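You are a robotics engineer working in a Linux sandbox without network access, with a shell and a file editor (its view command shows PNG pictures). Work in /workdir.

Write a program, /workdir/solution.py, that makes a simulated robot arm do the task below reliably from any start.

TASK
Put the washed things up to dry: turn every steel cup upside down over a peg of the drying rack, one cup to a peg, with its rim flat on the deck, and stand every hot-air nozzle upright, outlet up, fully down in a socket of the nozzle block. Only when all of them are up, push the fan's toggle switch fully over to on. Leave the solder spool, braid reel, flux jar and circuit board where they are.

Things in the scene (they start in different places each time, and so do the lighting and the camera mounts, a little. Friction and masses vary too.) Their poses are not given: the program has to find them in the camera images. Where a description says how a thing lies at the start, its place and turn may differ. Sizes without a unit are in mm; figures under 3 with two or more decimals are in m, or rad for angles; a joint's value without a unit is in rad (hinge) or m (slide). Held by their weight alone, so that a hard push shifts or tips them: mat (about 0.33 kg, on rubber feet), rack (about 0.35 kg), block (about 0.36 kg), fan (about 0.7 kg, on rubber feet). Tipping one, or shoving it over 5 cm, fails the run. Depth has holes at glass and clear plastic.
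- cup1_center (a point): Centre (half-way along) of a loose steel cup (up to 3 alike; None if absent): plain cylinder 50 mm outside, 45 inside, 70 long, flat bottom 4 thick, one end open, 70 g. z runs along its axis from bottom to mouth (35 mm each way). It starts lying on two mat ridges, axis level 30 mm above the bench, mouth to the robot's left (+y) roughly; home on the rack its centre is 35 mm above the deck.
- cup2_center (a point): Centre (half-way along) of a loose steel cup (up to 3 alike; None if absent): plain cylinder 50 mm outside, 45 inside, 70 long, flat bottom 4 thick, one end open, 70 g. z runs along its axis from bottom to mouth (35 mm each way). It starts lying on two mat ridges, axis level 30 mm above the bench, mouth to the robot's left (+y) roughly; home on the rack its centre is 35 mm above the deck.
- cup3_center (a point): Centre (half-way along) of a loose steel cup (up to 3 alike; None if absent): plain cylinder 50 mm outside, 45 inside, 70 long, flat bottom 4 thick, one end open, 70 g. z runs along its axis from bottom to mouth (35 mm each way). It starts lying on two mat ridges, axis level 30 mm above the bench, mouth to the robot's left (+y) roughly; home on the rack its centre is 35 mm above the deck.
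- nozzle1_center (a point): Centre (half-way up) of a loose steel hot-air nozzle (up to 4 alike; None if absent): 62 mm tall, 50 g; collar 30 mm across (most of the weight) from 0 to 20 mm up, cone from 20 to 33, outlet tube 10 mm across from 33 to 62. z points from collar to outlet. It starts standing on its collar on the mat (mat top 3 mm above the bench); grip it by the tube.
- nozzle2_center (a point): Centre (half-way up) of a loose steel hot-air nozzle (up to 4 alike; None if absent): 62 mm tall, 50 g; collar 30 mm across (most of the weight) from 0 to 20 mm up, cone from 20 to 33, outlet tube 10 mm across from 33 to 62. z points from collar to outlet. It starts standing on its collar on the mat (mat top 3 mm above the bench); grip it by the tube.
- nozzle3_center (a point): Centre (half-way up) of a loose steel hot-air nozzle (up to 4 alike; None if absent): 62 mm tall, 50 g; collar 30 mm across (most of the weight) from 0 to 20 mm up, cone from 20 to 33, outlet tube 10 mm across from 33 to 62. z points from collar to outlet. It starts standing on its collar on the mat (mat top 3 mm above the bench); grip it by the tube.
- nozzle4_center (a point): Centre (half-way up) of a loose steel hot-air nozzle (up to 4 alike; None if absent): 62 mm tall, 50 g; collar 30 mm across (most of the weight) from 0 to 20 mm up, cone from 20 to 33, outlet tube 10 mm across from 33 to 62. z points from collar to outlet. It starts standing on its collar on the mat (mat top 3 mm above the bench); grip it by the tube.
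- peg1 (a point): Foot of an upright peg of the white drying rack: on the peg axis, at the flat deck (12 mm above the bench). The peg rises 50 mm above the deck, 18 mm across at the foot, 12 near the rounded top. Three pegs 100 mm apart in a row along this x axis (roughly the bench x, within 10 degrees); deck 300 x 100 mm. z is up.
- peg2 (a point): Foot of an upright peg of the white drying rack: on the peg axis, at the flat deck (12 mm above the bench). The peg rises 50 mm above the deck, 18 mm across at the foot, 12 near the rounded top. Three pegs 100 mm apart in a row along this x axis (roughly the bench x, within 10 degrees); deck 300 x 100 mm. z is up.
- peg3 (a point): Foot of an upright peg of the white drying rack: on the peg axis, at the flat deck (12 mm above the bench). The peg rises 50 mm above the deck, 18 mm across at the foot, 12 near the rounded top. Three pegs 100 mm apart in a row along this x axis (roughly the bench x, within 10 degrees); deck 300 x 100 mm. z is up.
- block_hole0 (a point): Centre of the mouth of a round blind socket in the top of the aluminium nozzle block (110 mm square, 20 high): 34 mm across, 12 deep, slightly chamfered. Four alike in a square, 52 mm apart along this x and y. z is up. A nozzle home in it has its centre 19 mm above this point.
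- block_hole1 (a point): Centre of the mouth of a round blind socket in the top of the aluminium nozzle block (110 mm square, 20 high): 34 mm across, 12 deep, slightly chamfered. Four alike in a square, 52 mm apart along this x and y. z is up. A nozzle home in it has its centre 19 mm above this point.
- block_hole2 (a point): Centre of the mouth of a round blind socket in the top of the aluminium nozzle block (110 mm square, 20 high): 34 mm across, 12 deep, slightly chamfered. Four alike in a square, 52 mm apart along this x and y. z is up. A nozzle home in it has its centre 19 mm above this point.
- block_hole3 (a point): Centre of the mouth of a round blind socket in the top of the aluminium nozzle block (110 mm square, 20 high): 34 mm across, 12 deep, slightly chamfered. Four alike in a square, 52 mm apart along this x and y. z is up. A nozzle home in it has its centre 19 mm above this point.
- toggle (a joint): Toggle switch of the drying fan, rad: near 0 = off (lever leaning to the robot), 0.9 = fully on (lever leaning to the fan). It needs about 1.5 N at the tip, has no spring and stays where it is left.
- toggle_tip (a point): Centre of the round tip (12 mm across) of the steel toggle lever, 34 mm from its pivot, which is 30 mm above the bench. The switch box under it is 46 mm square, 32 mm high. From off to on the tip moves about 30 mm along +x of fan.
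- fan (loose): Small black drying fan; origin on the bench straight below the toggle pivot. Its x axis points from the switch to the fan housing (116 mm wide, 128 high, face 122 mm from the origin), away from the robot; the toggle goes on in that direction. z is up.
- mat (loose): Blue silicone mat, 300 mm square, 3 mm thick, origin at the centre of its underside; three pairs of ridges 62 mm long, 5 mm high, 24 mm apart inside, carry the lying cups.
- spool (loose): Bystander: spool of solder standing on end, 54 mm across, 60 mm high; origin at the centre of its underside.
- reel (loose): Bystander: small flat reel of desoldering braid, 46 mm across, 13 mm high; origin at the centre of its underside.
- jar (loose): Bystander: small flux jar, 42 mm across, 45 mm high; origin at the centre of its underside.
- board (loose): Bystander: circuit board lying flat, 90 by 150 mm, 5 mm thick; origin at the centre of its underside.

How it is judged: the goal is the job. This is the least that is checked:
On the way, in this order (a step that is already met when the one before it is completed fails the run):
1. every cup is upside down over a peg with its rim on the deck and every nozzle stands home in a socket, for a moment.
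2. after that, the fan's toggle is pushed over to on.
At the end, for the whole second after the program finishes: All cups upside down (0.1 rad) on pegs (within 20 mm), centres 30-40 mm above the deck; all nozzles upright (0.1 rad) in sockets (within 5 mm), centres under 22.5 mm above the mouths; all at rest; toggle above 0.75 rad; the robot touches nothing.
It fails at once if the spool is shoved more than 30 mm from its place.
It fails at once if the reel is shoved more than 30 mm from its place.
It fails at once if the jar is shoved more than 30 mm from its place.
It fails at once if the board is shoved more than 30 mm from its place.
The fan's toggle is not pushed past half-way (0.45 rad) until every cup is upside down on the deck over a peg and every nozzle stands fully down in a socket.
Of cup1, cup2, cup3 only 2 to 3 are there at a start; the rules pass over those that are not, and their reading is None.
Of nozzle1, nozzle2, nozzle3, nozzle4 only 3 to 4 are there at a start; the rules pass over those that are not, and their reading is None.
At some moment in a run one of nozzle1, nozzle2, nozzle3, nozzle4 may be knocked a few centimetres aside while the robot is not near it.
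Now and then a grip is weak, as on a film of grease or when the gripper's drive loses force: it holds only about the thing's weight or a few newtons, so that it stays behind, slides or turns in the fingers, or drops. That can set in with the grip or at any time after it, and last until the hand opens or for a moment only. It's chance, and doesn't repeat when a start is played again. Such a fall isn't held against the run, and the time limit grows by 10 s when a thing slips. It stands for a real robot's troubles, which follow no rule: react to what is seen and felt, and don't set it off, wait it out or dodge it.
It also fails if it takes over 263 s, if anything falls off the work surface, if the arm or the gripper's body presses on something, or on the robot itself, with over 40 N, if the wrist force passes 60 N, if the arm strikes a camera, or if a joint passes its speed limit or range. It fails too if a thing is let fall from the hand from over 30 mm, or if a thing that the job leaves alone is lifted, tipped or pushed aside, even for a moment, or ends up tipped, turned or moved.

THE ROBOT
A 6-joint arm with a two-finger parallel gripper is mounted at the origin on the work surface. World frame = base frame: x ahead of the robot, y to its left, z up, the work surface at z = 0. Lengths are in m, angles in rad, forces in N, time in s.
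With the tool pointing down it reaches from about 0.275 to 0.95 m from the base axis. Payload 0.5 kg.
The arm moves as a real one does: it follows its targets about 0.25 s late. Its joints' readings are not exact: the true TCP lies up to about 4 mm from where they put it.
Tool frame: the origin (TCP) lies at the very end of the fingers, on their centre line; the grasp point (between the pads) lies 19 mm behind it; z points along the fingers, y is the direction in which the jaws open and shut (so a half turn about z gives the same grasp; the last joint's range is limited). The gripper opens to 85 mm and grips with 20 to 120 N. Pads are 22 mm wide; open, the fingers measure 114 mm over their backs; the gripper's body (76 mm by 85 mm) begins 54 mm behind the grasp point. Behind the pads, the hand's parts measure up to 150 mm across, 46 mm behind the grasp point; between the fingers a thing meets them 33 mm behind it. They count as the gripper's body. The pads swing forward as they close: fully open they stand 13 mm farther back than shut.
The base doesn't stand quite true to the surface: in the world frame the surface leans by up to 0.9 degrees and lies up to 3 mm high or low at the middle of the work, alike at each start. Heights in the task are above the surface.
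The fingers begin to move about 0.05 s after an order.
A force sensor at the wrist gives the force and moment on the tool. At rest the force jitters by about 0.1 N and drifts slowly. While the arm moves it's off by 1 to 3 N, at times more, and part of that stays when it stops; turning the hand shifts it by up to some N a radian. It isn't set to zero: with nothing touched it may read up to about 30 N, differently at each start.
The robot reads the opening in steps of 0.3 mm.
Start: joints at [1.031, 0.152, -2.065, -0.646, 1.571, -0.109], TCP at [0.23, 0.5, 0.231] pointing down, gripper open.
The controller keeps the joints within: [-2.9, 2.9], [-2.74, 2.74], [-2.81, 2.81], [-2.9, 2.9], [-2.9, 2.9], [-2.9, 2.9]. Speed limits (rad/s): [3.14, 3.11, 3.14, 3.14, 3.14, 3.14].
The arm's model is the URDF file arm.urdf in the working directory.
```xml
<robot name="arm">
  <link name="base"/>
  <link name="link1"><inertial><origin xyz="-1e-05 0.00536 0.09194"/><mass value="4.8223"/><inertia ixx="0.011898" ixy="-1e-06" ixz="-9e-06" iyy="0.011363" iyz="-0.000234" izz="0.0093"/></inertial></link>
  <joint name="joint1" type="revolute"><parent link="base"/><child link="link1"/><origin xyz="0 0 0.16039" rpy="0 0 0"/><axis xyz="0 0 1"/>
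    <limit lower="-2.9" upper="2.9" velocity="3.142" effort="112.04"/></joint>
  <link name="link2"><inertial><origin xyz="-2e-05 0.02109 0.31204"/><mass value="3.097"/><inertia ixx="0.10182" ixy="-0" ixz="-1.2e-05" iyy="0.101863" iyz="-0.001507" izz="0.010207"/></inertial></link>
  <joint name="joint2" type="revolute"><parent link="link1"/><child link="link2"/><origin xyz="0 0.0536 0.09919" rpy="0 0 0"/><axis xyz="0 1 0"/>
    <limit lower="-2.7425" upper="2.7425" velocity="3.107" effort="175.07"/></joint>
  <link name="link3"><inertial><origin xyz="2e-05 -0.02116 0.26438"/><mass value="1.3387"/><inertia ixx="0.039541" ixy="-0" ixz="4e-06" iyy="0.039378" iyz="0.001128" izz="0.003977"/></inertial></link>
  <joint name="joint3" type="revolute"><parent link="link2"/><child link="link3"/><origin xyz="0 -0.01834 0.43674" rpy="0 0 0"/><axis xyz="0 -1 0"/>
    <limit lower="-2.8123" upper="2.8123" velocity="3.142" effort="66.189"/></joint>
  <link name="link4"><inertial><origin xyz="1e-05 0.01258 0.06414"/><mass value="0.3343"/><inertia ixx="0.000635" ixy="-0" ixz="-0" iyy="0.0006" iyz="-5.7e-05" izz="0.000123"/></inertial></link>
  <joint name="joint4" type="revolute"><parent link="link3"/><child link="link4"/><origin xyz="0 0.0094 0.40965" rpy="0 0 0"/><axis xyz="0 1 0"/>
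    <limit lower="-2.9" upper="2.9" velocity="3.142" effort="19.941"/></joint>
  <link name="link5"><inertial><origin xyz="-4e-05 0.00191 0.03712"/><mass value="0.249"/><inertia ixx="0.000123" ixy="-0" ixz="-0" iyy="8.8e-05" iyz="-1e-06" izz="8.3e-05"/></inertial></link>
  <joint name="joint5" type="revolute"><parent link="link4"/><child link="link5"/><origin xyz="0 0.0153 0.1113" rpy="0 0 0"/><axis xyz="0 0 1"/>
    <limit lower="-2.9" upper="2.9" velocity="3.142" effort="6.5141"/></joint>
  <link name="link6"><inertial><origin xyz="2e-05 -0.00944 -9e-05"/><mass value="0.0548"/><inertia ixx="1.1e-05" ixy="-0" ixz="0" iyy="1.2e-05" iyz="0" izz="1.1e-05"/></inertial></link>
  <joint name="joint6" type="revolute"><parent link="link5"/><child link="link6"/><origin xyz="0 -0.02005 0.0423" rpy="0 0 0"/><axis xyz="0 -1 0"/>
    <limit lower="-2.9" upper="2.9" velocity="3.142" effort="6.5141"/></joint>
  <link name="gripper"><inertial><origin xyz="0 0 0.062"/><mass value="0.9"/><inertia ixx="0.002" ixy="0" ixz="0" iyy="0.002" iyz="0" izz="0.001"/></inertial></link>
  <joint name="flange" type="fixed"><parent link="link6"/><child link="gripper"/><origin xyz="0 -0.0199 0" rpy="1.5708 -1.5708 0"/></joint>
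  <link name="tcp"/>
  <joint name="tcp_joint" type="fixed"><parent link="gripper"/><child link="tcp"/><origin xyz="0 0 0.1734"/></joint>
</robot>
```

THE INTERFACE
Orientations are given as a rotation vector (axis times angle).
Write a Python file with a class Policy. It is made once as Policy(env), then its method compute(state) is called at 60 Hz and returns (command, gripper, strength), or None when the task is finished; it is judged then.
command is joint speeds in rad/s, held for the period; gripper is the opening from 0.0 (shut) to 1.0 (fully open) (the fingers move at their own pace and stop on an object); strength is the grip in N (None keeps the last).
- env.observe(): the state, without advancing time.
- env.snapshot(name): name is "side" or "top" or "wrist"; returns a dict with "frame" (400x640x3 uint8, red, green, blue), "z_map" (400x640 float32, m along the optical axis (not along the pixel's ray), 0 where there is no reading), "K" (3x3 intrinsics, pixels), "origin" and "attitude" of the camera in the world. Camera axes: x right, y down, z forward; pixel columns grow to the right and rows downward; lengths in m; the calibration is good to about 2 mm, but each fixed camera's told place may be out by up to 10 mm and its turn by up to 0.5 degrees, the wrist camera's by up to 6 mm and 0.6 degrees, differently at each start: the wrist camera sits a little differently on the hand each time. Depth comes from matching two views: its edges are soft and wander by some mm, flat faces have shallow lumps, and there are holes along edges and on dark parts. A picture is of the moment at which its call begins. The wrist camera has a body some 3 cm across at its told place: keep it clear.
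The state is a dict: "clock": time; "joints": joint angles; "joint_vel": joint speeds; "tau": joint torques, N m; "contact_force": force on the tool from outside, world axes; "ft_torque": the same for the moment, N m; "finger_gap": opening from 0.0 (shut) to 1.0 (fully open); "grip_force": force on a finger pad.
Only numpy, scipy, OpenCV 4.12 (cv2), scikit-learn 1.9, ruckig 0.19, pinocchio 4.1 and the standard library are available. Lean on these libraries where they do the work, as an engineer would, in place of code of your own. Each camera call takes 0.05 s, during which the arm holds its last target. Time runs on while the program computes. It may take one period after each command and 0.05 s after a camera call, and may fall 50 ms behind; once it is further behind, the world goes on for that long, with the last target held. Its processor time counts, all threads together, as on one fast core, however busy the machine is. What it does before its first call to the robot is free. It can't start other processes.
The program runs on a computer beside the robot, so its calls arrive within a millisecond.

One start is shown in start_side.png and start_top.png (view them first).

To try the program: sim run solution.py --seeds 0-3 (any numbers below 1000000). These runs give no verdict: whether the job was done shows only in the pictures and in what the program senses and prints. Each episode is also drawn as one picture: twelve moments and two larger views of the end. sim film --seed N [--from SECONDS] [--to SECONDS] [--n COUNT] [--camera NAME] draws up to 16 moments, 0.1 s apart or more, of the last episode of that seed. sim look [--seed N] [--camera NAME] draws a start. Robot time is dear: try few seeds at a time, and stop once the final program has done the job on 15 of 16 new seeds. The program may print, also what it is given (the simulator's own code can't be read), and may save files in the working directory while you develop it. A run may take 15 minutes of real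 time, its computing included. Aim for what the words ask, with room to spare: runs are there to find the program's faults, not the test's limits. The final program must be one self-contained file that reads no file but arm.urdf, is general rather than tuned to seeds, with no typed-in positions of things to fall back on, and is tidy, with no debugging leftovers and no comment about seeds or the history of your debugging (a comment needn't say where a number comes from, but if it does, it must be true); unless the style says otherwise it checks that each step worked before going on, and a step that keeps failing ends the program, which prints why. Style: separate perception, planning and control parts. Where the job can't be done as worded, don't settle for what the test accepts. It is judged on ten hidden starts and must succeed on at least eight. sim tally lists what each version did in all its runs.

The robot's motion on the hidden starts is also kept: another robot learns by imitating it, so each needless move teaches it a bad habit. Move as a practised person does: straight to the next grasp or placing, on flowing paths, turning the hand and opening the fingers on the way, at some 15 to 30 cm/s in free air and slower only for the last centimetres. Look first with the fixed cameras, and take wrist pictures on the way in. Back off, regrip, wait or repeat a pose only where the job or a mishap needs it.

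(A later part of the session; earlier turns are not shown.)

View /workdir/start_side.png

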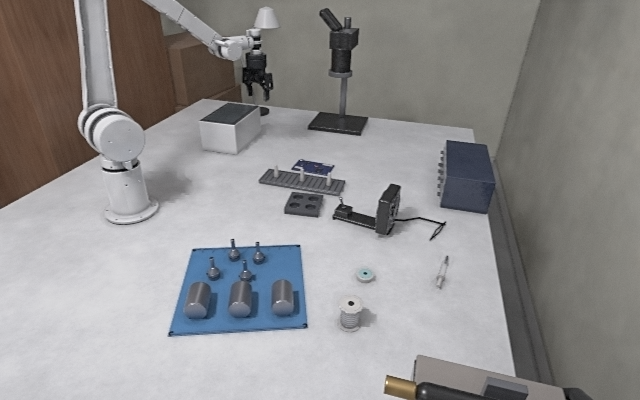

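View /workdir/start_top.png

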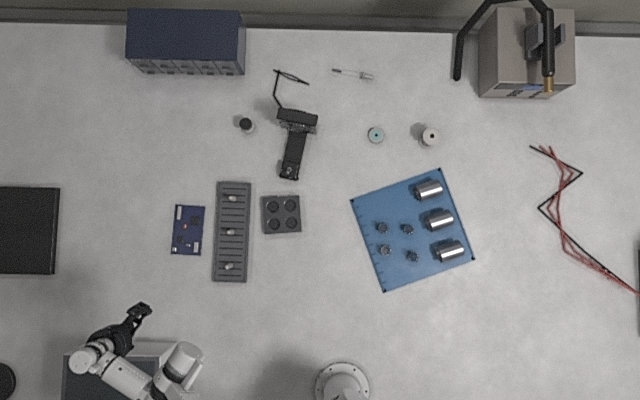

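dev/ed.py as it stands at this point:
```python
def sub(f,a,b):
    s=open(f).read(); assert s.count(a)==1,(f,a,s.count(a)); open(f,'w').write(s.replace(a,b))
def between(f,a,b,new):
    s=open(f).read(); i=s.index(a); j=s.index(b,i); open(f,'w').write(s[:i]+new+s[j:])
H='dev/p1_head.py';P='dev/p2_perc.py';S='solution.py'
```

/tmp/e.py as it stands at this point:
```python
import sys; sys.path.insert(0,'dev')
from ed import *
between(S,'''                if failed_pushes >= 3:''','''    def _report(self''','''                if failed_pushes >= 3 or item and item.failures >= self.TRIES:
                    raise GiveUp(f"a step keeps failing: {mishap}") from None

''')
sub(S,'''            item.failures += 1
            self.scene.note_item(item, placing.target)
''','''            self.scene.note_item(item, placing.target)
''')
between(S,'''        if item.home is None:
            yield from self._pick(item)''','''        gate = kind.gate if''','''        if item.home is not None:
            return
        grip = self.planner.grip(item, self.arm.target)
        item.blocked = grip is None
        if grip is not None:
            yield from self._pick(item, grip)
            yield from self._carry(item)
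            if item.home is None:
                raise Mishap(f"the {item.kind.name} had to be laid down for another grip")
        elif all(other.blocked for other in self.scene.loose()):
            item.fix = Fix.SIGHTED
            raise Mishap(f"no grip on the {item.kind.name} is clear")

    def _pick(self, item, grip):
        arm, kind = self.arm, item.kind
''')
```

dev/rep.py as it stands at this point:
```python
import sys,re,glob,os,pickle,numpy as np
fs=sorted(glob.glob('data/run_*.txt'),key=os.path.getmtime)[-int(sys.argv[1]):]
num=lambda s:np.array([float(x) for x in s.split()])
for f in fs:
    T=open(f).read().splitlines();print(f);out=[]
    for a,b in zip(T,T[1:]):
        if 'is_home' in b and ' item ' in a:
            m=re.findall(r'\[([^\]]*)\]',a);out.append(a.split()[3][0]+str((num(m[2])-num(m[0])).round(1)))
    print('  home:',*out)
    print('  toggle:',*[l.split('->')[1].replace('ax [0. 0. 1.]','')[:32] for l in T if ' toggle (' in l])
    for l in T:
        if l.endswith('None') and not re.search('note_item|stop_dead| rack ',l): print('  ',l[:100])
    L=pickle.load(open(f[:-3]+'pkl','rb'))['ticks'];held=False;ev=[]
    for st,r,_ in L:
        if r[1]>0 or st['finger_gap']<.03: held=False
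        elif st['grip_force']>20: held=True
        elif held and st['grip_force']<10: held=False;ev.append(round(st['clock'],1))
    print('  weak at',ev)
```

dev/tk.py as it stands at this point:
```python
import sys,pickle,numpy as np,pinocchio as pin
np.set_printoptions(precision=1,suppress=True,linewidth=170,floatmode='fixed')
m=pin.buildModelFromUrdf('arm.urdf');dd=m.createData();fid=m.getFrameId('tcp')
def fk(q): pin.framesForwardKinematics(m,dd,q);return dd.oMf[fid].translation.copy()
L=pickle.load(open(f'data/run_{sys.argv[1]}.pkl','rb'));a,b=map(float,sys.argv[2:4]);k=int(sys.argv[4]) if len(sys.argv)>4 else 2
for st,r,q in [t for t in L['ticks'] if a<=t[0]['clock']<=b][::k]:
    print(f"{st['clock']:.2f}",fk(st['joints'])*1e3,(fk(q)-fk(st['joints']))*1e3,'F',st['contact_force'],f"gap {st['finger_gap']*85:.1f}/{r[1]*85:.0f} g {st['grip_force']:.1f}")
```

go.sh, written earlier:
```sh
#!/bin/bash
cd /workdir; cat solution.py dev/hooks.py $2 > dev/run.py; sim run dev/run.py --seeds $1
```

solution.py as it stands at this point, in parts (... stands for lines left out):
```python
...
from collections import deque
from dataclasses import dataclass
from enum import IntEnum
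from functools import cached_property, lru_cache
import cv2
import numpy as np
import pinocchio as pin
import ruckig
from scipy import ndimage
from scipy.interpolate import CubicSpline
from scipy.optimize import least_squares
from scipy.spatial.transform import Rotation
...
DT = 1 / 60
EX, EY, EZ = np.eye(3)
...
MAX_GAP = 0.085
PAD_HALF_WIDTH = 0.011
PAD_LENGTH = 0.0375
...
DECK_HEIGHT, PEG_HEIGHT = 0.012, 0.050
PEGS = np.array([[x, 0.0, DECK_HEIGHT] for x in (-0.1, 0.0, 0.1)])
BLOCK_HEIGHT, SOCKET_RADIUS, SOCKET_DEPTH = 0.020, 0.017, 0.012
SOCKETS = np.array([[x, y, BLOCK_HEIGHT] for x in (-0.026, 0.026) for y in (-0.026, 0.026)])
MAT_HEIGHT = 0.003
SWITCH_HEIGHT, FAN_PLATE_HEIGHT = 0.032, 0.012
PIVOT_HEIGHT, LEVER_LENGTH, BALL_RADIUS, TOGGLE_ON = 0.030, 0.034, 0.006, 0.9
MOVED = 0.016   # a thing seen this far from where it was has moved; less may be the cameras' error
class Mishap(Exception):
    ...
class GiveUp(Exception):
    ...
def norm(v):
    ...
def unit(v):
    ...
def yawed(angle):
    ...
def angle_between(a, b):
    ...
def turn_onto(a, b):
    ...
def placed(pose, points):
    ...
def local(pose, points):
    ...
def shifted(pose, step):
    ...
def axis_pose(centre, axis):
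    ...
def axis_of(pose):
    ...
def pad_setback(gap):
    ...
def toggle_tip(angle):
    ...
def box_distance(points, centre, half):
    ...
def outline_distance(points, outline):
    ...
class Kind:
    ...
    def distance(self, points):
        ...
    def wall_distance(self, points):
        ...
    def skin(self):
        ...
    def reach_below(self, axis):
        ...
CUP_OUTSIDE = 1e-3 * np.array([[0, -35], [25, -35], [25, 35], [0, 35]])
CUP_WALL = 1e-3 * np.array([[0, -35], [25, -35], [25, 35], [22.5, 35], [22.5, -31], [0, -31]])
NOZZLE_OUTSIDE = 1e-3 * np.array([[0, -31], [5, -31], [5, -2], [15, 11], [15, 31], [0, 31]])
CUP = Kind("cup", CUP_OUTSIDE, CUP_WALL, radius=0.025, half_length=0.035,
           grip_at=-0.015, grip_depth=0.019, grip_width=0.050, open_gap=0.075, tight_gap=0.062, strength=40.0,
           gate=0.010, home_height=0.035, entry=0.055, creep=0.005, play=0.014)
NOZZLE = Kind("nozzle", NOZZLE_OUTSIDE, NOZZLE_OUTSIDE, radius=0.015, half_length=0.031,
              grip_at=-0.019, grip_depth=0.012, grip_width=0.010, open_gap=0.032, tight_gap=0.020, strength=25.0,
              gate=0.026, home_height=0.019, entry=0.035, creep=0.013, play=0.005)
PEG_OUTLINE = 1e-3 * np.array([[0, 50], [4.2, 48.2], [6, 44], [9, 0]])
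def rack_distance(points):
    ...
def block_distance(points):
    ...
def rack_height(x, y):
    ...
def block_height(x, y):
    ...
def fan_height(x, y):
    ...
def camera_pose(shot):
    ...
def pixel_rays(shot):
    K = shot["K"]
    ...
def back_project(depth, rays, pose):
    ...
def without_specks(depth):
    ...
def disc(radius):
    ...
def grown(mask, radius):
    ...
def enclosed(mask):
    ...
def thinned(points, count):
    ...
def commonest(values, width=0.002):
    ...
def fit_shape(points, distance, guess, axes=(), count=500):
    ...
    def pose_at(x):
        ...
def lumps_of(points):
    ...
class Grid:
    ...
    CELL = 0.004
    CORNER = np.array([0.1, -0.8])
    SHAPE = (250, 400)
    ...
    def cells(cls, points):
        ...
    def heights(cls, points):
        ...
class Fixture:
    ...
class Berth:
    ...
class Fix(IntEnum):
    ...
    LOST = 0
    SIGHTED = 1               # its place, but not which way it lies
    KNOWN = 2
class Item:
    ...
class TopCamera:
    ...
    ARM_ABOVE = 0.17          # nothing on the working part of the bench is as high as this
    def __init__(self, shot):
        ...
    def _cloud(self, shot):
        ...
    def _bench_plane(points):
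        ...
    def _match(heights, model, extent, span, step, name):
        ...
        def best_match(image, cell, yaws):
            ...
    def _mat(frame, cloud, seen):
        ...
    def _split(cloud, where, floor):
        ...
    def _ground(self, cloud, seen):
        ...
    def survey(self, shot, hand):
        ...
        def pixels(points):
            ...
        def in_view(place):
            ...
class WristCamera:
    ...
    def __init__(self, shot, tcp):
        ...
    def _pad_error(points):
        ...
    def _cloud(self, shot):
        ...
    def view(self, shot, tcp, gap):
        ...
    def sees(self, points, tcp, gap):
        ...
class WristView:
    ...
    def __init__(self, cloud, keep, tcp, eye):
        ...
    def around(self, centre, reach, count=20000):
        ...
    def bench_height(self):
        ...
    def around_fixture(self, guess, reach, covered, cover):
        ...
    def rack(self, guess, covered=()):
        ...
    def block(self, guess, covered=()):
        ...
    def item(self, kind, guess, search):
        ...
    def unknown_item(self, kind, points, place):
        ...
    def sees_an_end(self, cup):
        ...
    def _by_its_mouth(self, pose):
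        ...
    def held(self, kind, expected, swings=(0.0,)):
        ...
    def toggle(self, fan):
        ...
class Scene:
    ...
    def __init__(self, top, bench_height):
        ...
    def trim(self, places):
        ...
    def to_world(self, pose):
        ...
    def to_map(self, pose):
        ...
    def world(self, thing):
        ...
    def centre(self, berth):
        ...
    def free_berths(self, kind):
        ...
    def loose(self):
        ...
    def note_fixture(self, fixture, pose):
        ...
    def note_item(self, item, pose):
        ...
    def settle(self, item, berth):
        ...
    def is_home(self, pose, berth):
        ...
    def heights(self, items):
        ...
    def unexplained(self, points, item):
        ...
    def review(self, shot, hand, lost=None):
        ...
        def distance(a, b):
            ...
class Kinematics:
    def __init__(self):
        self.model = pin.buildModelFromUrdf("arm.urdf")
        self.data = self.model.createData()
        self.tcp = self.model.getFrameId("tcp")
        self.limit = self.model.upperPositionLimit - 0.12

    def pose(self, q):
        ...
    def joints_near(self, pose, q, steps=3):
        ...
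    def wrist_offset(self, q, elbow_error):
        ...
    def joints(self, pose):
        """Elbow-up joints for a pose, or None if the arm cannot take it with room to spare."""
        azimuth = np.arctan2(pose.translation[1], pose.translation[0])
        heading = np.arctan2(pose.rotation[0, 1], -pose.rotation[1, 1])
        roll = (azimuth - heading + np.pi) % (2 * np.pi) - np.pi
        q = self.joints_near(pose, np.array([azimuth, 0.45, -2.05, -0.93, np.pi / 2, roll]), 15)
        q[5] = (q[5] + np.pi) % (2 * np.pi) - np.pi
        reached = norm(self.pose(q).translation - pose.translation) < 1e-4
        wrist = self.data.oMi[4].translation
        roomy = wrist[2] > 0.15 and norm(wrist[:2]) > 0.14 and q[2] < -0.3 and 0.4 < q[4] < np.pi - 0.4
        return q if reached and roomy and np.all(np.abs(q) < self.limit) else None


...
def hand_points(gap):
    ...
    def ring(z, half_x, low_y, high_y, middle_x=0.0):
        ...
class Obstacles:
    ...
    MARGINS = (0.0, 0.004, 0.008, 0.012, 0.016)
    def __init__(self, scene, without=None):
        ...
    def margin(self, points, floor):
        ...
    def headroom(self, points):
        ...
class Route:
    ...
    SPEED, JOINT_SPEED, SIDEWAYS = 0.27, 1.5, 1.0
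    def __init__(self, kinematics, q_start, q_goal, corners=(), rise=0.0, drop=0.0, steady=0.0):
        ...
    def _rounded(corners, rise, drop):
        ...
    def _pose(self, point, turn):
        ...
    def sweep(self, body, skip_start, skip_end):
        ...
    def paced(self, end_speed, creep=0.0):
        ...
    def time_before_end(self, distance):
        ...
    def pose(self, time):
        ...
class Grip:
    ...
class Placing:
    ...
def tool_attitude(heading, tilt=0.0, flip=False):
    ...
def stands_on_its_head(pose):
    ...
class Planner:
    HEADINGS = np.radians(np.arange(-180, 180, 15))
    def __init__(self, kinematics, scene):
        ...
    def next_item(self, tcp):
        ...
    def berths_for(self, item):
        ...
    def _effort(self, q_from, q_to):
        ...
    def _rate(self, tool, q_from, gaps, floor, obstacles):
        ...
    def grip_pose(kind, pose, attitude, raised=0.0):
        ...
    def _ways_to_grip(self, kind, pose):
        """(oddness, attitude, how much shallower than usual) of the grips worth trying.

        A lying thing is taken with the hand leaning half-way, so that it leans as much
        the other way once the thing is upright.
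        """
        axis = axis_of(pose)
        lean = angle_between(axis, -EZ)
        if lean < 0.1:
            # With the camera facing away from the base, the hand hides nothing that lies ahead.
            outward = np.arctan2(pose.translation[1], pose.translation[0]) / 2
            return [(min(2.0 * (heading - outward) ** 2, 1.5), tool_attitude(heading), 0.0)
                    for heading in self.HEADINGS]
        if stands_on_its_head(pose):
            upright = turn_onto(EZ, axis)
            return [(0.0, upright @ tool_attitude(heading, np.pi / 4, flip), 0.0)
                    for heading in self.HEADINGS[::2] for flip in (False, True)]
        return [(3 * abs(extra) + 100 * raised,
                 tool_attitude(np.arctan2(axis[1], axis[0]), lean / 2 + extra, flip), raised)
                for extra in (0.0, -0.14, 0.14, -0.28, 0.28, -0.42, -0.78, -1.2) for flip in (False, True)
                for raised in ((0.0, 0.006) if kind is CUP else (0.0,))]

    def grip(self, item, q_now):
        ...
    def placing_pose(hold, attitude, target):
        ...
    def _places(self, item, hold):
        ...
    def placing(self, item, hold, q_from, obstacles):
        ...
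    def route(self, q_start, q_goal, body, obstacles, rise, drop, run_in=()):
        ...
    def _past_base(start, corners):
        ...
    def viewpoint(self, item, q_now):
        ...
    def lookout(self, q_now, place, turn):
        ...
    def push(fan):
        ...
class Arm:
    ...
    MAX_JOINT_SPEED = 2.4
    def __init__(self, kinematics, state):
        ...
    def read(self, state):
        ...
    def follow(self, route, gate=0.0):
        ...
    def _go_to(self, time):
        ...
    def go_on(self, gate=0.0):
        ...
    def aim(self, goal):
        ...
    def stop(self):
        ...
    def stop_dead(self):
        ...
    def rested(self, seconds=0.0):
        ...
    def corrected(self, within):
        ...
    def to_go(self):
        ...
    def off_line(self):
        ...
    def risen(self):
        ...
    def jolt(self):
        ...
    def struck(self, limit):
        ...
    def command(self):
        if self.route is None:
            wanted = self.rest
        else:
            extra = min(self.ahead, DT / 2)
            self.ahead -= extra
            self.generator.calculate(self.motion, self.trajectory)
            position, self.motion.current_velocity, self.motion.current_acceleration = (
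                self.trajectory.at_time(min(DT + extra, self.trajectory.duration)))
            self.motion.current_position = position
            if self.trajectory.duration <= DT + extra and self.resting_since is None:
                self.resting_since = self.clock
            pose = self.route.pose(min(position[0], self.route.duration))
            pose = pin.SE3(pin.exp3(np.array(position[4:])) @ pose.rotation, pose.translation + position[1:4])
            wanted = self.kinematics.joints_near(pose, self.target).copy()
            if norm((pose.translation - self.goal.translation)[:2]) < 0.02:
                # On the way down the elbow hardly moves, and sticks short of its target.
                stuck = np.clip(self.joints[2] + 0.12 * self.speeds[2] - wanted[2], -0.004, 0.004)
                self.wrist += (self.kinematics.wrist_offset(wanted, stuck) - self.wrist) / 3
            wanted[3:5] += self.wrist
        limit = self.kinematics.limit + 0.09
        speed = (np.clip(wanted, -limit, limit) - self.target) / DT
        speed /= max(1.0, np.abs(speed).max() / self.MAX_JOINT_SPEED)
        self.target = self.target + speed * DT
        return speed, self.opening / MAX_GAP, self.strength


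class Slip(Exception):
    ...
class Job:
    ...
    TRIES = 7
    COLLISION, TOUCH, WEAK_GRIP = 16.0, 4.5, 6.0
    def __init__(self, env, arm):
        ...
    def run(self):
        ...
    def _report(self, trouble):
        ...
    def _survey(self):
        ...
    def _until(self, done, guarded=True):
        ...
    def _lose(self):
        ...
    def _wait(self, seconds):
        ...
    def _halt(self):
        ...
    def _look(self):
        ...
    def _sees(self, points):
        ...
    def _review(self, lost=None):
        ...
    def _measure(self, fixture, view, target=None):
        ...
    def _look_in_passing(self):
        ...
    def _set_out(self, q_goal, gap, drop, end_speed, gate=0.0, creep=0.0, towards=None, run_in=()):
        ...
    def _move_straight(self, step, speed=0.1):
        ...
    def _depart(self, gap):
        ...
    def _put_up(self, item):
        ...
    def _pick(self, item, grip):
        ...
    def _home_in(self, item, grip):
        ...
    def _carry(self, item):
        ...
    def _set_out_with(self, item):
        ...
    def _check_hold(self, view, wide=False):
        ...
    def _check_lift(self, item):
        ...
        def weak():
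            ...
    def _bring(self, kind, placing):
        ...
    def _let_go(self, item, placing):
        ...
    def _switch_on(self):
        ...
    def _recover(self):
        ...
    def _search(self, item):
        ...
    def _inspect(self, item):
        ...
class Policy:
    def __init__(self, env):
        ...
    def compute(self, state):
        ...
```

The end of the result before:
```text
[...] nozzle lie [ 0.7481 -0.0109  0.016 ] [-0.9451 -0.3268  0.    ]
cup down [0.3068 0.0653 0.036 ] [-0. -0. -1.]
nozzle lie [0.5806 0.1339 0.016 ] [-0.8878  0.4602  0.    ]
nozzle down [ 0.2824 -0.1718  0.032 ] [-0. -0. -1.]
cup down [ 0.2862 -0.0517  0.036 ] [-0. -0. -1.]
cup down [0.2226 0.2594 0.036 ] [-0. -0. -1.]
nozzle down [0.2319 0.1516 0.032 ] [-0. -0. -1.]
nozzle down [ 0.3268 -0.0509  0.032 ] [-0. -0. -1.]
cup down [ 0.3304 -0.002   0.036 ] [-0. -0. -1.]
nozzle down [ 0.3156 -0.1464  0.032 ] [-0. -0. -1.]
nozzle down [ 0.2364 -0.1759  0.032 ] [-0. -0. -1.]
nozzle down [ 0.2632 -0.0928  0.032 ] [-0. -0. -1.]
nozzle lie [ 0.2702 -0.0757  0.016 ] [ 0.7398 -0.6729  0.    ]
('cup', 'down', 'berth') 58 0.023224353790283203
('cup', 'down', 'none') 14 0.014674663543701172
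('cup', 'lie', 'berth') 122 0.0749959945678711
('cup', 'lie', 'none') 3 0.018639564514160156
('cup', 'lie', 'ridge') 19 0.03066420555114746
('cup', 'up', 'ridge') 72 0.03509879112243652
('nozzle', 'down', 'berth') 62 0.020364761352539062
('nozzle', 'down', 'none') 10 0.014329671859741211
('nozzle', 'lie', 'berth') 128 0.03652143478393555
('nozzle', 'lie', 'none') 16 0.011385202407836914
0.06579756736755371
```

```bash
cd /workdir && cat > /tmp/e.py <<'E'
import sys; sys.path.insert(0,'dev')
from ed import *
sub(S,'upperPositionLimit - 0.12','upperPositionLimit - 0.07')
sub(S,'self.kinematics.limit + 0.09','self.kinematics.limit + 0.045')
between(S,'''            outward = np.arctan2(pose''','''        if stands_on_its_head(pose):
            upright''','''            azimuth = np.arctan2(pose.translation[1], pose.translation[0])
            plumb = [(min(2.0 * (heading - azimuth / 2) ** 2, 1.5), tool_attitude(heading), 0.0)
                     for heading in self.HEADINGS]
            inward = [(5.0, tool_attitude(azimuth + np.pi + turn, 0.4, True), 0.0) for turn in (0.0, -0.8, 0.8)]
            return plumb + inward
''')
E
python /tmp/e.py; python dev/t5.py | tail -n +3; python dev/t3.py > /tmp/t3.txt; grep -c "n0/32/m16 T" /tmp/t3.txt; grep NOGRIP /tmp/t3.txt; tail -1 /tmp/t3.txt
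```

```text
nozzle lie [0.7229 0.018  0.016 ] [-0.9995  0.0308  0.    ]
nozzle lie [ 0.4724 -0.0072  0.016 ] [-0.8946 -0.4469  0.    ]
nozzle lie [ 0.3106 -0.0367  0.016 ] [ 0.5906 -0.807   0.    ]
nozzle lie [0.407  0.0659 0.016 ] [-0.8677 -0.4971  0.    ]
nozzle lie [ 0.2415 -0.1948  0.016 ] [ 0.8959 -0.4443  0.    ]
cup lie [ 0.7126 -0.1903  0.026 ] [-0.316  -0.9488  0.    ]
nozzle lie [ 0.6945 -0.1689  0.016 ] [-0.8412  0.5407  0.    ]
nozzle lie [ 0.2271 -0.22    0.016 ] [ 0.7614 -0.6483  0.    ]
nozzle lie [0.5212 0.0528 0.016 ] [-0.7867 -0.6173  0.    ]
nozzle lie [ 0.7059 -0.231   0.016 ] [-0.952 -0.306  0.   ]
nozzle lie [ 0.5185 -0.2937  0.016 ] [0.1518 0.9884 0.    ]
nozzle lie [0.4949 0.1405 0.016 ] [0.9082 0.4186 0.    ]
nozzle lie [ 0.7481 -0.0109  0.016 ] [-0.9451 -0.3268  0.    ]
nozzle lie [0.5806 0.1339 0.016 ] [-0.8878  0.4602  0.    ]
nozzle lie [ 0.2702 -0.0757  0.016 ] [ 0.7398 -0.6729  0.    ]
('cup', 'down', 'berth') 72 0.025643348693847656
('cup', 'lie', 'berth') 132 0.07686495780944824
('cup', 'lie', 'none') 1 0.009254932403564453
('cup', 'lie', 'ridge') 11 0.025414705276489258
('cup', 'up', 'ridge') 72 0.04226040840148926
('nozzle', 'down', 'berth') 72 0.026189327239990234
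('nozzle', 'lie', 'berth') 130 0.039067983627319336
('nozzle', 'lie', 'none') 14 0.01174616813659668
48
0.07150053977966309
```

```bash
cd /workdir && dev/go.sh 20 dev/drop.py; dev/go.sh 23-25 dev/drop.py
```

```text
seed 20: ran (65.13 s, 0.62 s of it while the program computed)
  peaks (forces smoothed over 0.04 s; joint_speed as a share of its limit): {'wrist_N': 9.7, 'joint_speed': 0.5}
  printed:
    TEST DROP cup 6.8 at [0.4403 0.0056 0.1202]
    6.8 s: the grip on the cup has gone weak
    7.0 s: the cup slipped from the hand
    16.5 s: the cup had to be laid down for another grip
    TEST DROP nozzle 39.9 at [0.5258 0.0725 0.1098]
    40.0 s: the grip on the nozzle has gone weak
    40.2 s: the nozzle slipped from the hand
    Everything is up and the fan is on.
    /workdir/data/run_5108_899.pkl at 63.2
seed 20 drawn, picture: /workdir/pics/film_74_20.png
1 run
seed 23: ran (58.87 s, 0.6 s of it while the program computed)
  peaks (forces smoothed over 0.04 s; joint_speed as a share of its limit): {'wrist_N': 14.86, 'joint_speed': 0.59}
  printed:
    5.2 s: the grip on the cup does not hold
    6.3 s: the grip on the cup does not hold
    TEST DROP cup 16.4 at [0.5156 0.2545 0.142 ]
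    16.5 s: the grip on the cup has gone weak
    16.7 s: the cup slipped from the hand
    TEST DROP nozzle 30.3 at [0.501  0.1146 0.1099]
    30.4 s: the grip on the nozzle has gone weak
    30.6 s: the nozzle slipped from the hand
    Everything is up and the fan is on.
    /workdir/data/run_5005_740.pkl at 57.0
seed 24: ran (57.54 s, 0.49 s of it while the program computed)
  peaks (forces smoothed over 0.04 s; joint_speed as a share of its limit): {'wrist_N': 33.41, 'joint_speed': 0.62}
  printed:
    TEST DROP cup 13.9 at [ 0.5625 -0.1699  0.1118]
    14.0 s: the grip on the cup has gone weak
    14.2 s: the cup slipped from the hand
    16.5 s: the wrist camera cannot make out the cup
    21.2 s: the cup is out of the wrist camera's reach
    TEST DROP nozzle 43.0 at [ 0.568  -0.1827  0.1032]
    43.1 s: the grip on the nozzle has gone weak
    43.3 s: the nozzle slipped from the hand
    Everything is up and the fan is on.
    /workdir/data/run_4983_958.pkl at 55.8
seed 25: ran (69.08 s, 0.71 s of it while the program computed)
  peaks (forces smoothed over 0.04 s; joint_speed as a share of its limit): {'wrist_N': 11.32, 'joint_speed': 0.75}
  printed:
    TEST DROP cup 13.4 at [ 0.6188 -0.3297  0.0433]
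    13.5 s: the grip on the cup has gone weak
    13.7 s: the cup slipped from the hand
    21.8 s: the cup had to be laid down for another grip
    TEST DROP nozzle 40.1 at [0.5228 0.002  0.1023]
    40.2 s: the grip on the nozzle has gone weak
    40.4 s: the nozzle slipped from the hand
    Everything is up and the fan is on.
    /workdir/data/run_4847_584.pkl at 67.1
seed 23 drawn, picture: /workdir/pics/film_77_23.png
seed 24 drawn, picture: /workdir/pics/film_77_24.png
seed 25 drawn, picture: /workdir/pics/film_77_25.png
3 run
```

View /workdir/pics/film_77_24.png

```bash
cd /workdir && python dev/rep.py 4; sed -n '/TEST DROP cup/,$p' data/run_4983_958.txt | cut -c1-170 | head -60; python - <<'E'
import pickle,numpy as np
L=pickle.load(open('data/run_4983_958.pkl','rb'))['ticks']
F=np.array([t[0]['contact_force'] for t in L]);T=np.array([t[0]['clock'] for t in L]);d=np.linalg.norm(F-np.median(F,0),axis=1);print(T[d>12].round(2))
E
sim tally | tail -3
```

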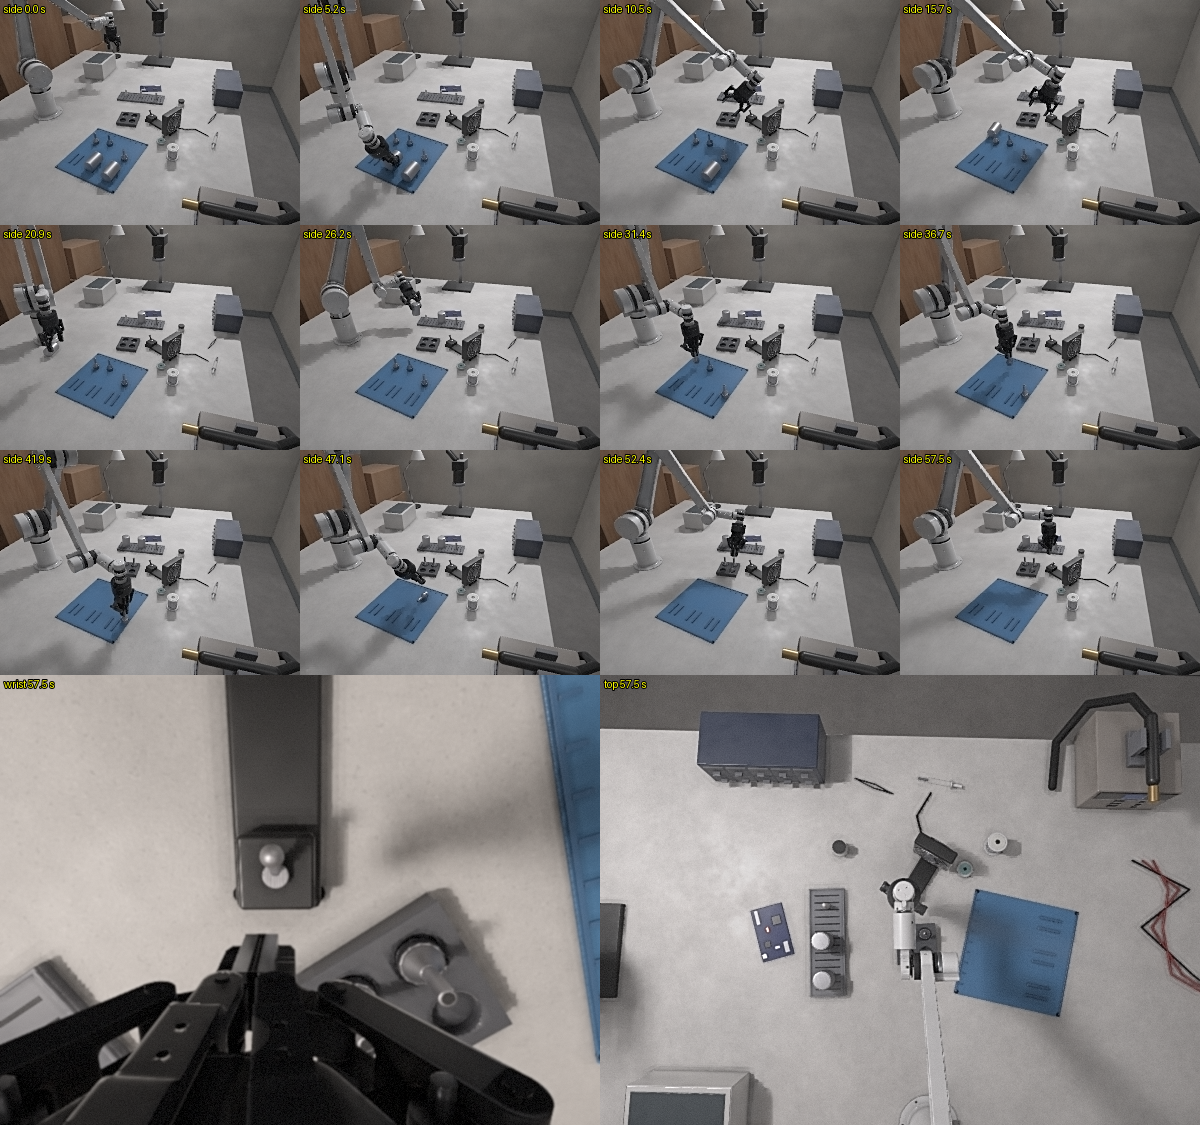

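```text
data/run_5108_899.txt
  home: c[ 1.3  1.1 -1.6] c[-0.1  1.4  0. ] n[-0.5  0.4 -1. ] n[ 2.   0.6 -0.6] n[ 0.6 -0.4 -1.1] n[ 0.1 -0.4 -0.9]
  toggle:  [655.9  11.4  -2. ]  0.06683659  [658.    9.9  -1.3]  0.88115575
  weak at [6.8, 40.0]
data/run_4983_958.txt
  home: c[ 2.3  7.3 -1.6] c[ 0.5  1.7 -1.4] n[-0.4  0.4 -0.6] n[ 0.7  0.3 -0.8] n[-0.5  1.  -0.6]
  toggle:  [612.5  76.8  -1. ]  0.07034150  [614.3  74.1  -0.6]  0.88722069
  weak at [14.0, 43.1]
data/run_5005_740.txt
  home: c[2.2 0.4 0. ] c[0.  2.4 0.9] n[ 1.1 -0.6 -1.2] n[ 0.4 -0.2 -0.7] n[ 0.6 -0.2 -0.6] n[-0.3  0.6 -0.9]
  toggle:  [632.1 132.3  -1.1]  0.12468759  [634.  133.4  -0.5]  0.90215360
  weak at [16.5, 30.4]
data/run_4847_584.txt
  home: c[-0.1  0.1  0. ] c[3.3 0.3 1.9] c[0.  1.3 0. ] n[ 0.6  0.6 -1. ] n[-0.7 -0.6 -1.1] n[ 0.5 -0.2 -0.9] n[-0.7  1.5 -0.7]
  toggle:  [667.6  36.6  -1. ]  0.05479511  [668.9  33.3  -1.2]  0.88515432
    45.03 block (4ms) -> None
  weak at [13.5, 40.2]
 13.91 !! TEST DROP cup 13.9 at [ 0.5625 -0.1699  0.1118]
 13.97 !! 14.0 s: the grip on the cup has gone weak
 14.19 !! 14.2 s: the cup slipped from the hand
 15.22 shot 13 top
 15.22 review (64ms) -> False
 15.22 route (0ms) 0.0 0.0 -> len 0.166 top 0.161
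 16.52 shot 14 wrist
 16.52 !! 16.5 s: the wrist camera cannot make out the cup
 17.32 shot 15 top
 17.32 review (48ms) -> True
 17.32 route (4ms) 0.0 0.0 -> len 0.451 top 0.156
 21.04 shot 16 wrist
 21.19 _by_its_mouth (5ms) -> [ 112.7 -119.9   28.2] ax [-0.054  0.999  0.002]
 21.19 note_item (0ms) [ 112.7 -119.9   28.2] ax [-0.054  0.999  0.002] -> None
 21.19 !! 21.2 s: the cup is out of the wrist camera's reach
 21.19 grip (36ms) -> q [-1.36  0.28 -2.71 -0.64  1.68  0.11] gap 0.075 hold [-10.6  -0.   -8.4] ax [-0.708  0.     0.706]
 21.19 route (0ms) 0.0 0.035 -> len 0.223 top 0.120
 21.96 shot 17 wrist
 21.96 item (20ms) cup [ 112.7 -119.9   28.2] ax [-0.054  0.999  0.002] -> [ 114.5 -119.7   27.4] ax [-0.054  0.999  0.002]
 23.07 shot 18 wrist
 23.07 item (20ms) cup [ 114.5 -119.7   27.4] ax [-0.054  0.999  0.002] -> [ 116.8 -118.4   27.9] ax [-0.052  0.999  0.002]
 23.07 note_item (0ms) [ 116.8 -118.4   27.9] ax [-0.052  0.999  0.002] -> None
 23.89 route (4ms) 0.02 0.055 -> len 0.593 top 0.131
 24.29 shot 19 wrist
 24.29 held (20ms) [-10.7  -0.2  -7.3] ax [-0.708  0.003  0.706] -> [-10.3   0.2  -6.7] ax [-0.708  0.003  0.706]
 26.21 shot 20 wrist
 26.21 held (20ms) [-10.3   0.2  -6.7] ax [-0.708  0.003  0.706] -> [-10.4   0.7  -6.6] ax [-0.708  0.003  0.706]
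 26.21 rack (16ms) -> [484.4 295.7   1.1] ax [ 0.025 -0.009  1.   ]
 27.57 shot 21 top
 27.57 review (60ms) -> False
 27.69 grip (23ms) -> q [-0.53  0.45 -2.48 -1.36  1.57 -0.27] gap 0.032 hold [0. 0. 7.] ax [ 0. -0.  1.]
 27.69 route (0ms) 0.03919508500026388 0.035 -> len 0.551 top 0.121
 28.23 shot 22 wrist
 28.23 rack (16ms) -> [485.4 295.4   1.1] ax [ 0.025 -0.009  1.   ]
 28.23 item (16ms) cup [386.7 289.2  50.5] ax [ 0.  0. -1.] -> [387.2 290.9  49.1] ax [ 0.  0. -1.]
 28.23 is_home (0ms) [387.2 290.9  49.1] ax [ 0.  0. -1.] -> True
 29.62 shot 23 wrist
 29.62 item (24ms) nozzle [ 400.2 -166.4   32.9] ax [ 0.  0. -1.] -> [ 400.3 -172.1   32.8] ax [ 0.  0. -1.]
 30.09 shot 24 wrist
 30.09 item (25ms) nozzle [ 400.3 -172.1   32.8] ax [ 0.  0. -1.] -> [ 399.5 -171.4   33.3] ax [ 0.  0. -1.]
 30.09 note_item (0ms) [ 399.5 -171.4   33.3] ax [ 0.  0. -1.] -> None
 30.82 route (0ms) 0.02 0.035 -> len 0.354 top 0.108
 31.24 shot 25 wrist
 31.24 held (24ms) [-0.5  0.1  7.9] ax [ 0.001 -0.     1.   ] -> [-0.5 -0.6  7.4] ax [ 0.001 -0.     1.   ]
 32.29 shot 26 wrist
 32.29 held (12ms) [-0.5 -0.6  7.4] ax [ 0.001 -0.     1.   ] -> [-0.4 -0.5  7.8] ax [ 0.001 -0.     1.   ]
 32.29 block (16ms) -> [486.9  46.8  -0. ] ax [ 0.009 -0.01   1.   ]
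 33.67 shot 27 top
 33.67 review (72ms) -> False
 33.79 grip (20ms) -> q [-0.47  0.5  -2.31 -1.25  1.57 -0.2 ] gap 0.032 hold [0. 0. 7.] ax [ 0. -0.  1.]
 33.79 route (4ms) 0.02491516899410308 0.035 -> len 0.333 top 0.108
 34.34 shot 28 wrist
 34.34 block (37ms) -> [487.3  46.6  -0.1] ax [ 0.01  -0.011  1.   ]
 34.34 item (24ms) nozzle [511.4  74.3  38.9] ax [ 0.  0. -1.] -> [511.   74.7  38.3] ax [ 0.  0. -1.]
 34.34 is_home (0ms) [511.   74.7  38.3] ax [ 0.  0. -1.] -> True
 34.92 shot 29 wrist
 34.92 item (20ms) nozzle [ 469.6 -169.3   33.2] ax [ 0.  0. -1.] -> [ 470.7 -168.2   32.3] ax [ 0.  0. -1.]
 35.44 shot 30 wrist
 35.44 item (24ms) nozzle [ 470.7 -168.2   32.3] ax [ 0.  0. -1.] -> [ 469.9 -167.1   33. ] ax [ 0.  0. -1.]
 35.44 note_item (0ms) [ 469.9 -167.1   33. ] ax [ 0.  0. -1.] -> None
[ 8.57 23.89 23.91 23.92 23.94 23.96 23.98 23.99 24.01 24.02 24.04 24.06
 24.08 24.09 24.11]
version 12, dev/run.py: 4 runs, on seeds 20-23; peak wrist force 32 N, highest fall 66 mm, largest shift of a thing to be left alone 1 mm
version 13, dev/run.py: 4 runs, on seeds 20,23-25; peak wrist force 33 N, highest fall 58 mm, largest shift of a thing to be left alone 0 mm
The program as it stands hasn't run.
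```

```bash
cd /workdir && sed -n '1,/TEST DROP cup/p' data/run_4983_958.txt | cut -c1-170; python dev/tk.py 4983_958 7.6 9.6 4
```

```text
  0.00 shot 0 top
  0.00 shot 1 wrist
  0.00 rack (28ms) -> None
  0.00 grip (68ms) -> q [-0.82  0.6  -2.09 -0.9   1.86 -2.23] gap 0.075 hold [ 14.    0.  -13.6] ax [0.934 0.    0.357]
  0.00 route (4ms) 0.0 0.035 -> len 0.898 top 0.231
  1.14 shot 2 wrist
  1.14 rack (24ms) -> None
  2.41 shot 3 wrist
  2.41 block (32ms) -> [486.2  49.9  -1. ] ax [ 0.016 -0.014  1.   ]
  3.74 shot 4 wrist
  3.74 item (16ms) cup [ 459.  -302.7   29. ] ax [0.193 0.981 0.   ] -> [ 459.9 -295.7   28.8] ax [0.18  0.984 0.   ]
  3.89 shot 5 wrist
  3.89 item (26ms) cup [ 459.9 -295.7   28.8] ax [0.18  0.984 0.   ] -> [ 458.3 -303.8   28.9] ax [0.187 0.982 0.   ]
  3.89 note_item (0ms) [ 458.3 -303.8   28.9] ax [0.187 0.982 0.   ] -> None
  4.83 route (12ms) 0.02 0.055 -> len 0.712 top 0.136
  5.24 shot 6 wrist
  5.24 held (31ms) [ 14.2  -0.8 -12.4] ax [0.935 0.    0.354] -> [ 13.9  -0.4 -12.4] ax [0.935 0.    0.354]
  7.46 shot 7 wrist
  7.46 held (25ms) [ 13.9  -0.4 -12.4] ax [0.935 0.    0.354] -> [ 14.9  -0.3 -12.2] ax [0.935 0.    0.354]
  7.46 rack (4ms) -> None
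  8.56 stop_dead (0ms) -> None
  8.57 shot 8 top
  8.57 review (52ms) -> False
  8.69 grip (34ms) -> q [-0.84  0.81 -1.65 -0.34  2.17 -2.39] gap 0.075 hold [10.6  0.  -8.4] ax [0.707 0.    0.707]
  8.69 route (16ms) 0.03302876857097546 0.035 -> len 0.743 top 0.125
  9.22 shot 9 wrist
  9.22 rack (36ms) -> [483.3 292.3   2. ] ax [ 0.025 -0.009  1.   ]
  9.22 item (20ms) cup [484.5 291.9  49. ] ax [ 0.  0. -1.] -> [486.8 299.2  47.4] ax [ 0.  0. -1.]
  9.22 is_home (0ms) [486.8 299.2  47.4] ax [ 0.  0. -1.] -> True
 11.72 shot 10 wrist
 11.72 item (20ms) cup [ 546.2 -336.2   28.9] ax [0.193 0.981 0.   ] -> [ 549.  -337.3   28.4] ax [0.192 0.981 0.   ]
 11.84 shot 11 wrist
 11.84 item (20ms) cup [ 549.  -337.3   28.4] ax [0.192 0.981 0.   ] -> [ 549.4 -335.    28.4] ax [0.185 0.983 0.   ]
 11.84 note_item (0ms) [ 549.4 -335.    28.4] ax [0.185 0.983 0.   ] -> None
 12.66 route (12ms) 0.02 0.055 -> len 0.744 top 0.133
 13.07 shot 12 wrist
 13.07 held (27ms) [10.9 -0.2 -6.4] ax [ 0.708 -0.002  0.707] -> [10.1 -0.3 -6.9] ax [ 0.708 -0.002  0.707]
 13.91 !! TEST DROP cup 13.9 at [ 0.5625 -0.1699  0.1118]
7.61 [494.4 257.6 130.3] [ -2.5  25.3 -33.1] F [-1.3 -1.2  1.7] gap 48.8/0 g 44.3
7.67 [495.3 267.4 125.0] [ -5.2  13.9 -36.7] F [-0.4 -0.2  1.8] gap 48.8/0 g 44.3
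7.74 [495.4 273.4 117.4] [ -5.9   7.4 -36.2] F [-1.1  0.3  1.1] gap 48.8/0 g 44.3
7.81 [493.8 276.1 107.9] [ -3.7   5.3 -32.5] F [-1.7 -0.1  1.5] gap 48.8/0 g 44.3
7.88 [492.3 277.5  98.1] [ -1.4   4.6 -27.5] F [-0.8 -1.2  1.4] gap 48.8/0 g 44.3
7.94 [491.3 278.4  89.4] [ -0.2   3.8 -22.7] F [-1.0 -1.2  1.8] gap 48.8/0 g 44.3
8.01 [491.1 279.5  82.3] [ -0.2   2.5 -18.8] F [-0.5 -0.7  1.8] gap 48.8/0 g 44.3
8.07 [491.2 280.5  76.6] [ -0.6   1.3 -15.7] F [-0.6 -1.0  1.4] gap 48.8/0 g 44.3
8.14 [491.4 281.3  72.0] [ -0.8   0.5 -13.3] F [-1.3 -0.5  1.0] gap 48.8/0 g 44.3
8.21 [491.3 281.7  68.1] [ -0.8   0.0 -11.4] F [-0.7 -1.2  1.0] gap 48.8/0 g 44.3
8.28 [491.3 281.9  64.8] [-0.7 -0.2 -9.6] F [-1.4 -1.0  0.8] gap 48.8/0 g 44.3
8.34 [491.2 282.0  62.1] [-0.6 -0.2 -7.7] F [-1.0 -1.1  0.9] gap 48.8/0 g 44.3
8.41 [491.1 282.1  59.7] [-0.6 -0.4 -5.6] F [-1.3 -1.3  0.8] gap 48.8/0 g 44.3
8.47 [491.1 282.1  57.8] [-0.6 -0.4 -3.7] F [-1.0 -0.9  1.0] gap 48.8/0 g 44.3
8.54 [491.0 282.1  56.5] [-0.6 -0.4 -2.4] F [-1.7 -0.7  2.5] gap 48.8/0 g 44.4
8.66 [491.5 282.6  56.2] [-0.4 -0.5  0.2] F [-0.6 -0.5  2.0] gap 55.0/75 g 0.0
8.72 [491.5 282.6  56.0] [-0.4 -0.5  0.6] F [-0.7 -1.2  1.8] gap 64.4/75 g 0.0
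8.79 [491.5 282.6  56.0] [-0.4 -0.5  3.9] F [-0.8 -1.1  1.9] gap 73.4/75 g 0.0
8.86 [491.5 282.6  56.0] [-0.4 -0.5 12.4] F [-0.6 -1.2  1.9] gap 75.0/75 g 0.0
8.93 [491.5 282.6  56.0] [-0.4 -0.5 24.7] F [-0.5 -1.1  2.0] gap 75.0/75 g 0.0
8.99 [490.9 282.0  57.2] [ 0.2 -0.2 35.3] F [-0.8 -0.6  1.0] gap 75.0/75 g 0.0
9.06 [490.5 281.7  62.6] [ 1.0 -4.4 39.2] F [-1.5 -0.7  0.3] gap 75.0/75 g 0.0
9.12 [490.7 281.9  72.1] [  1.5 -13.1  36.7] F [-0.7 -0.1  0.9] gap 75.0/75 g 0.0
9.19 [491.4 282.6  83.5] [  2.2 -29.8  32.0] F [-0.5 -1.1  1.9] gap 75.0/75 g 0.0
9.31 [494.0 278.3 102.1] [  1.9 -51.0  18.9] F [-1.1  0.6  1.6] gap 75.0/75 g 0.0
9.38 [494.9 269.0 109.6] [  2.6 -59.5  13.6] F [-0.8  0.5  3.2] gap 75.0/75 g 0.0
9.44 [494.7 256.2 114.4] [  4.3 -64.6  10.1] F [-1.6 -0.6  2.7] gap 75.0/75 g 0.0
9.51 [495.5 241.1 118.2] [  5.1 -67.4   7.0] F [-1.1 -1.0  2.6] gap 75.0/75 g 0.0
9.57 [497.0 224.8 121.4] [  5.2 -69.0   4.1] F [-1.1 -1.0  2.1] gap 75.0/75 g 0.0
```

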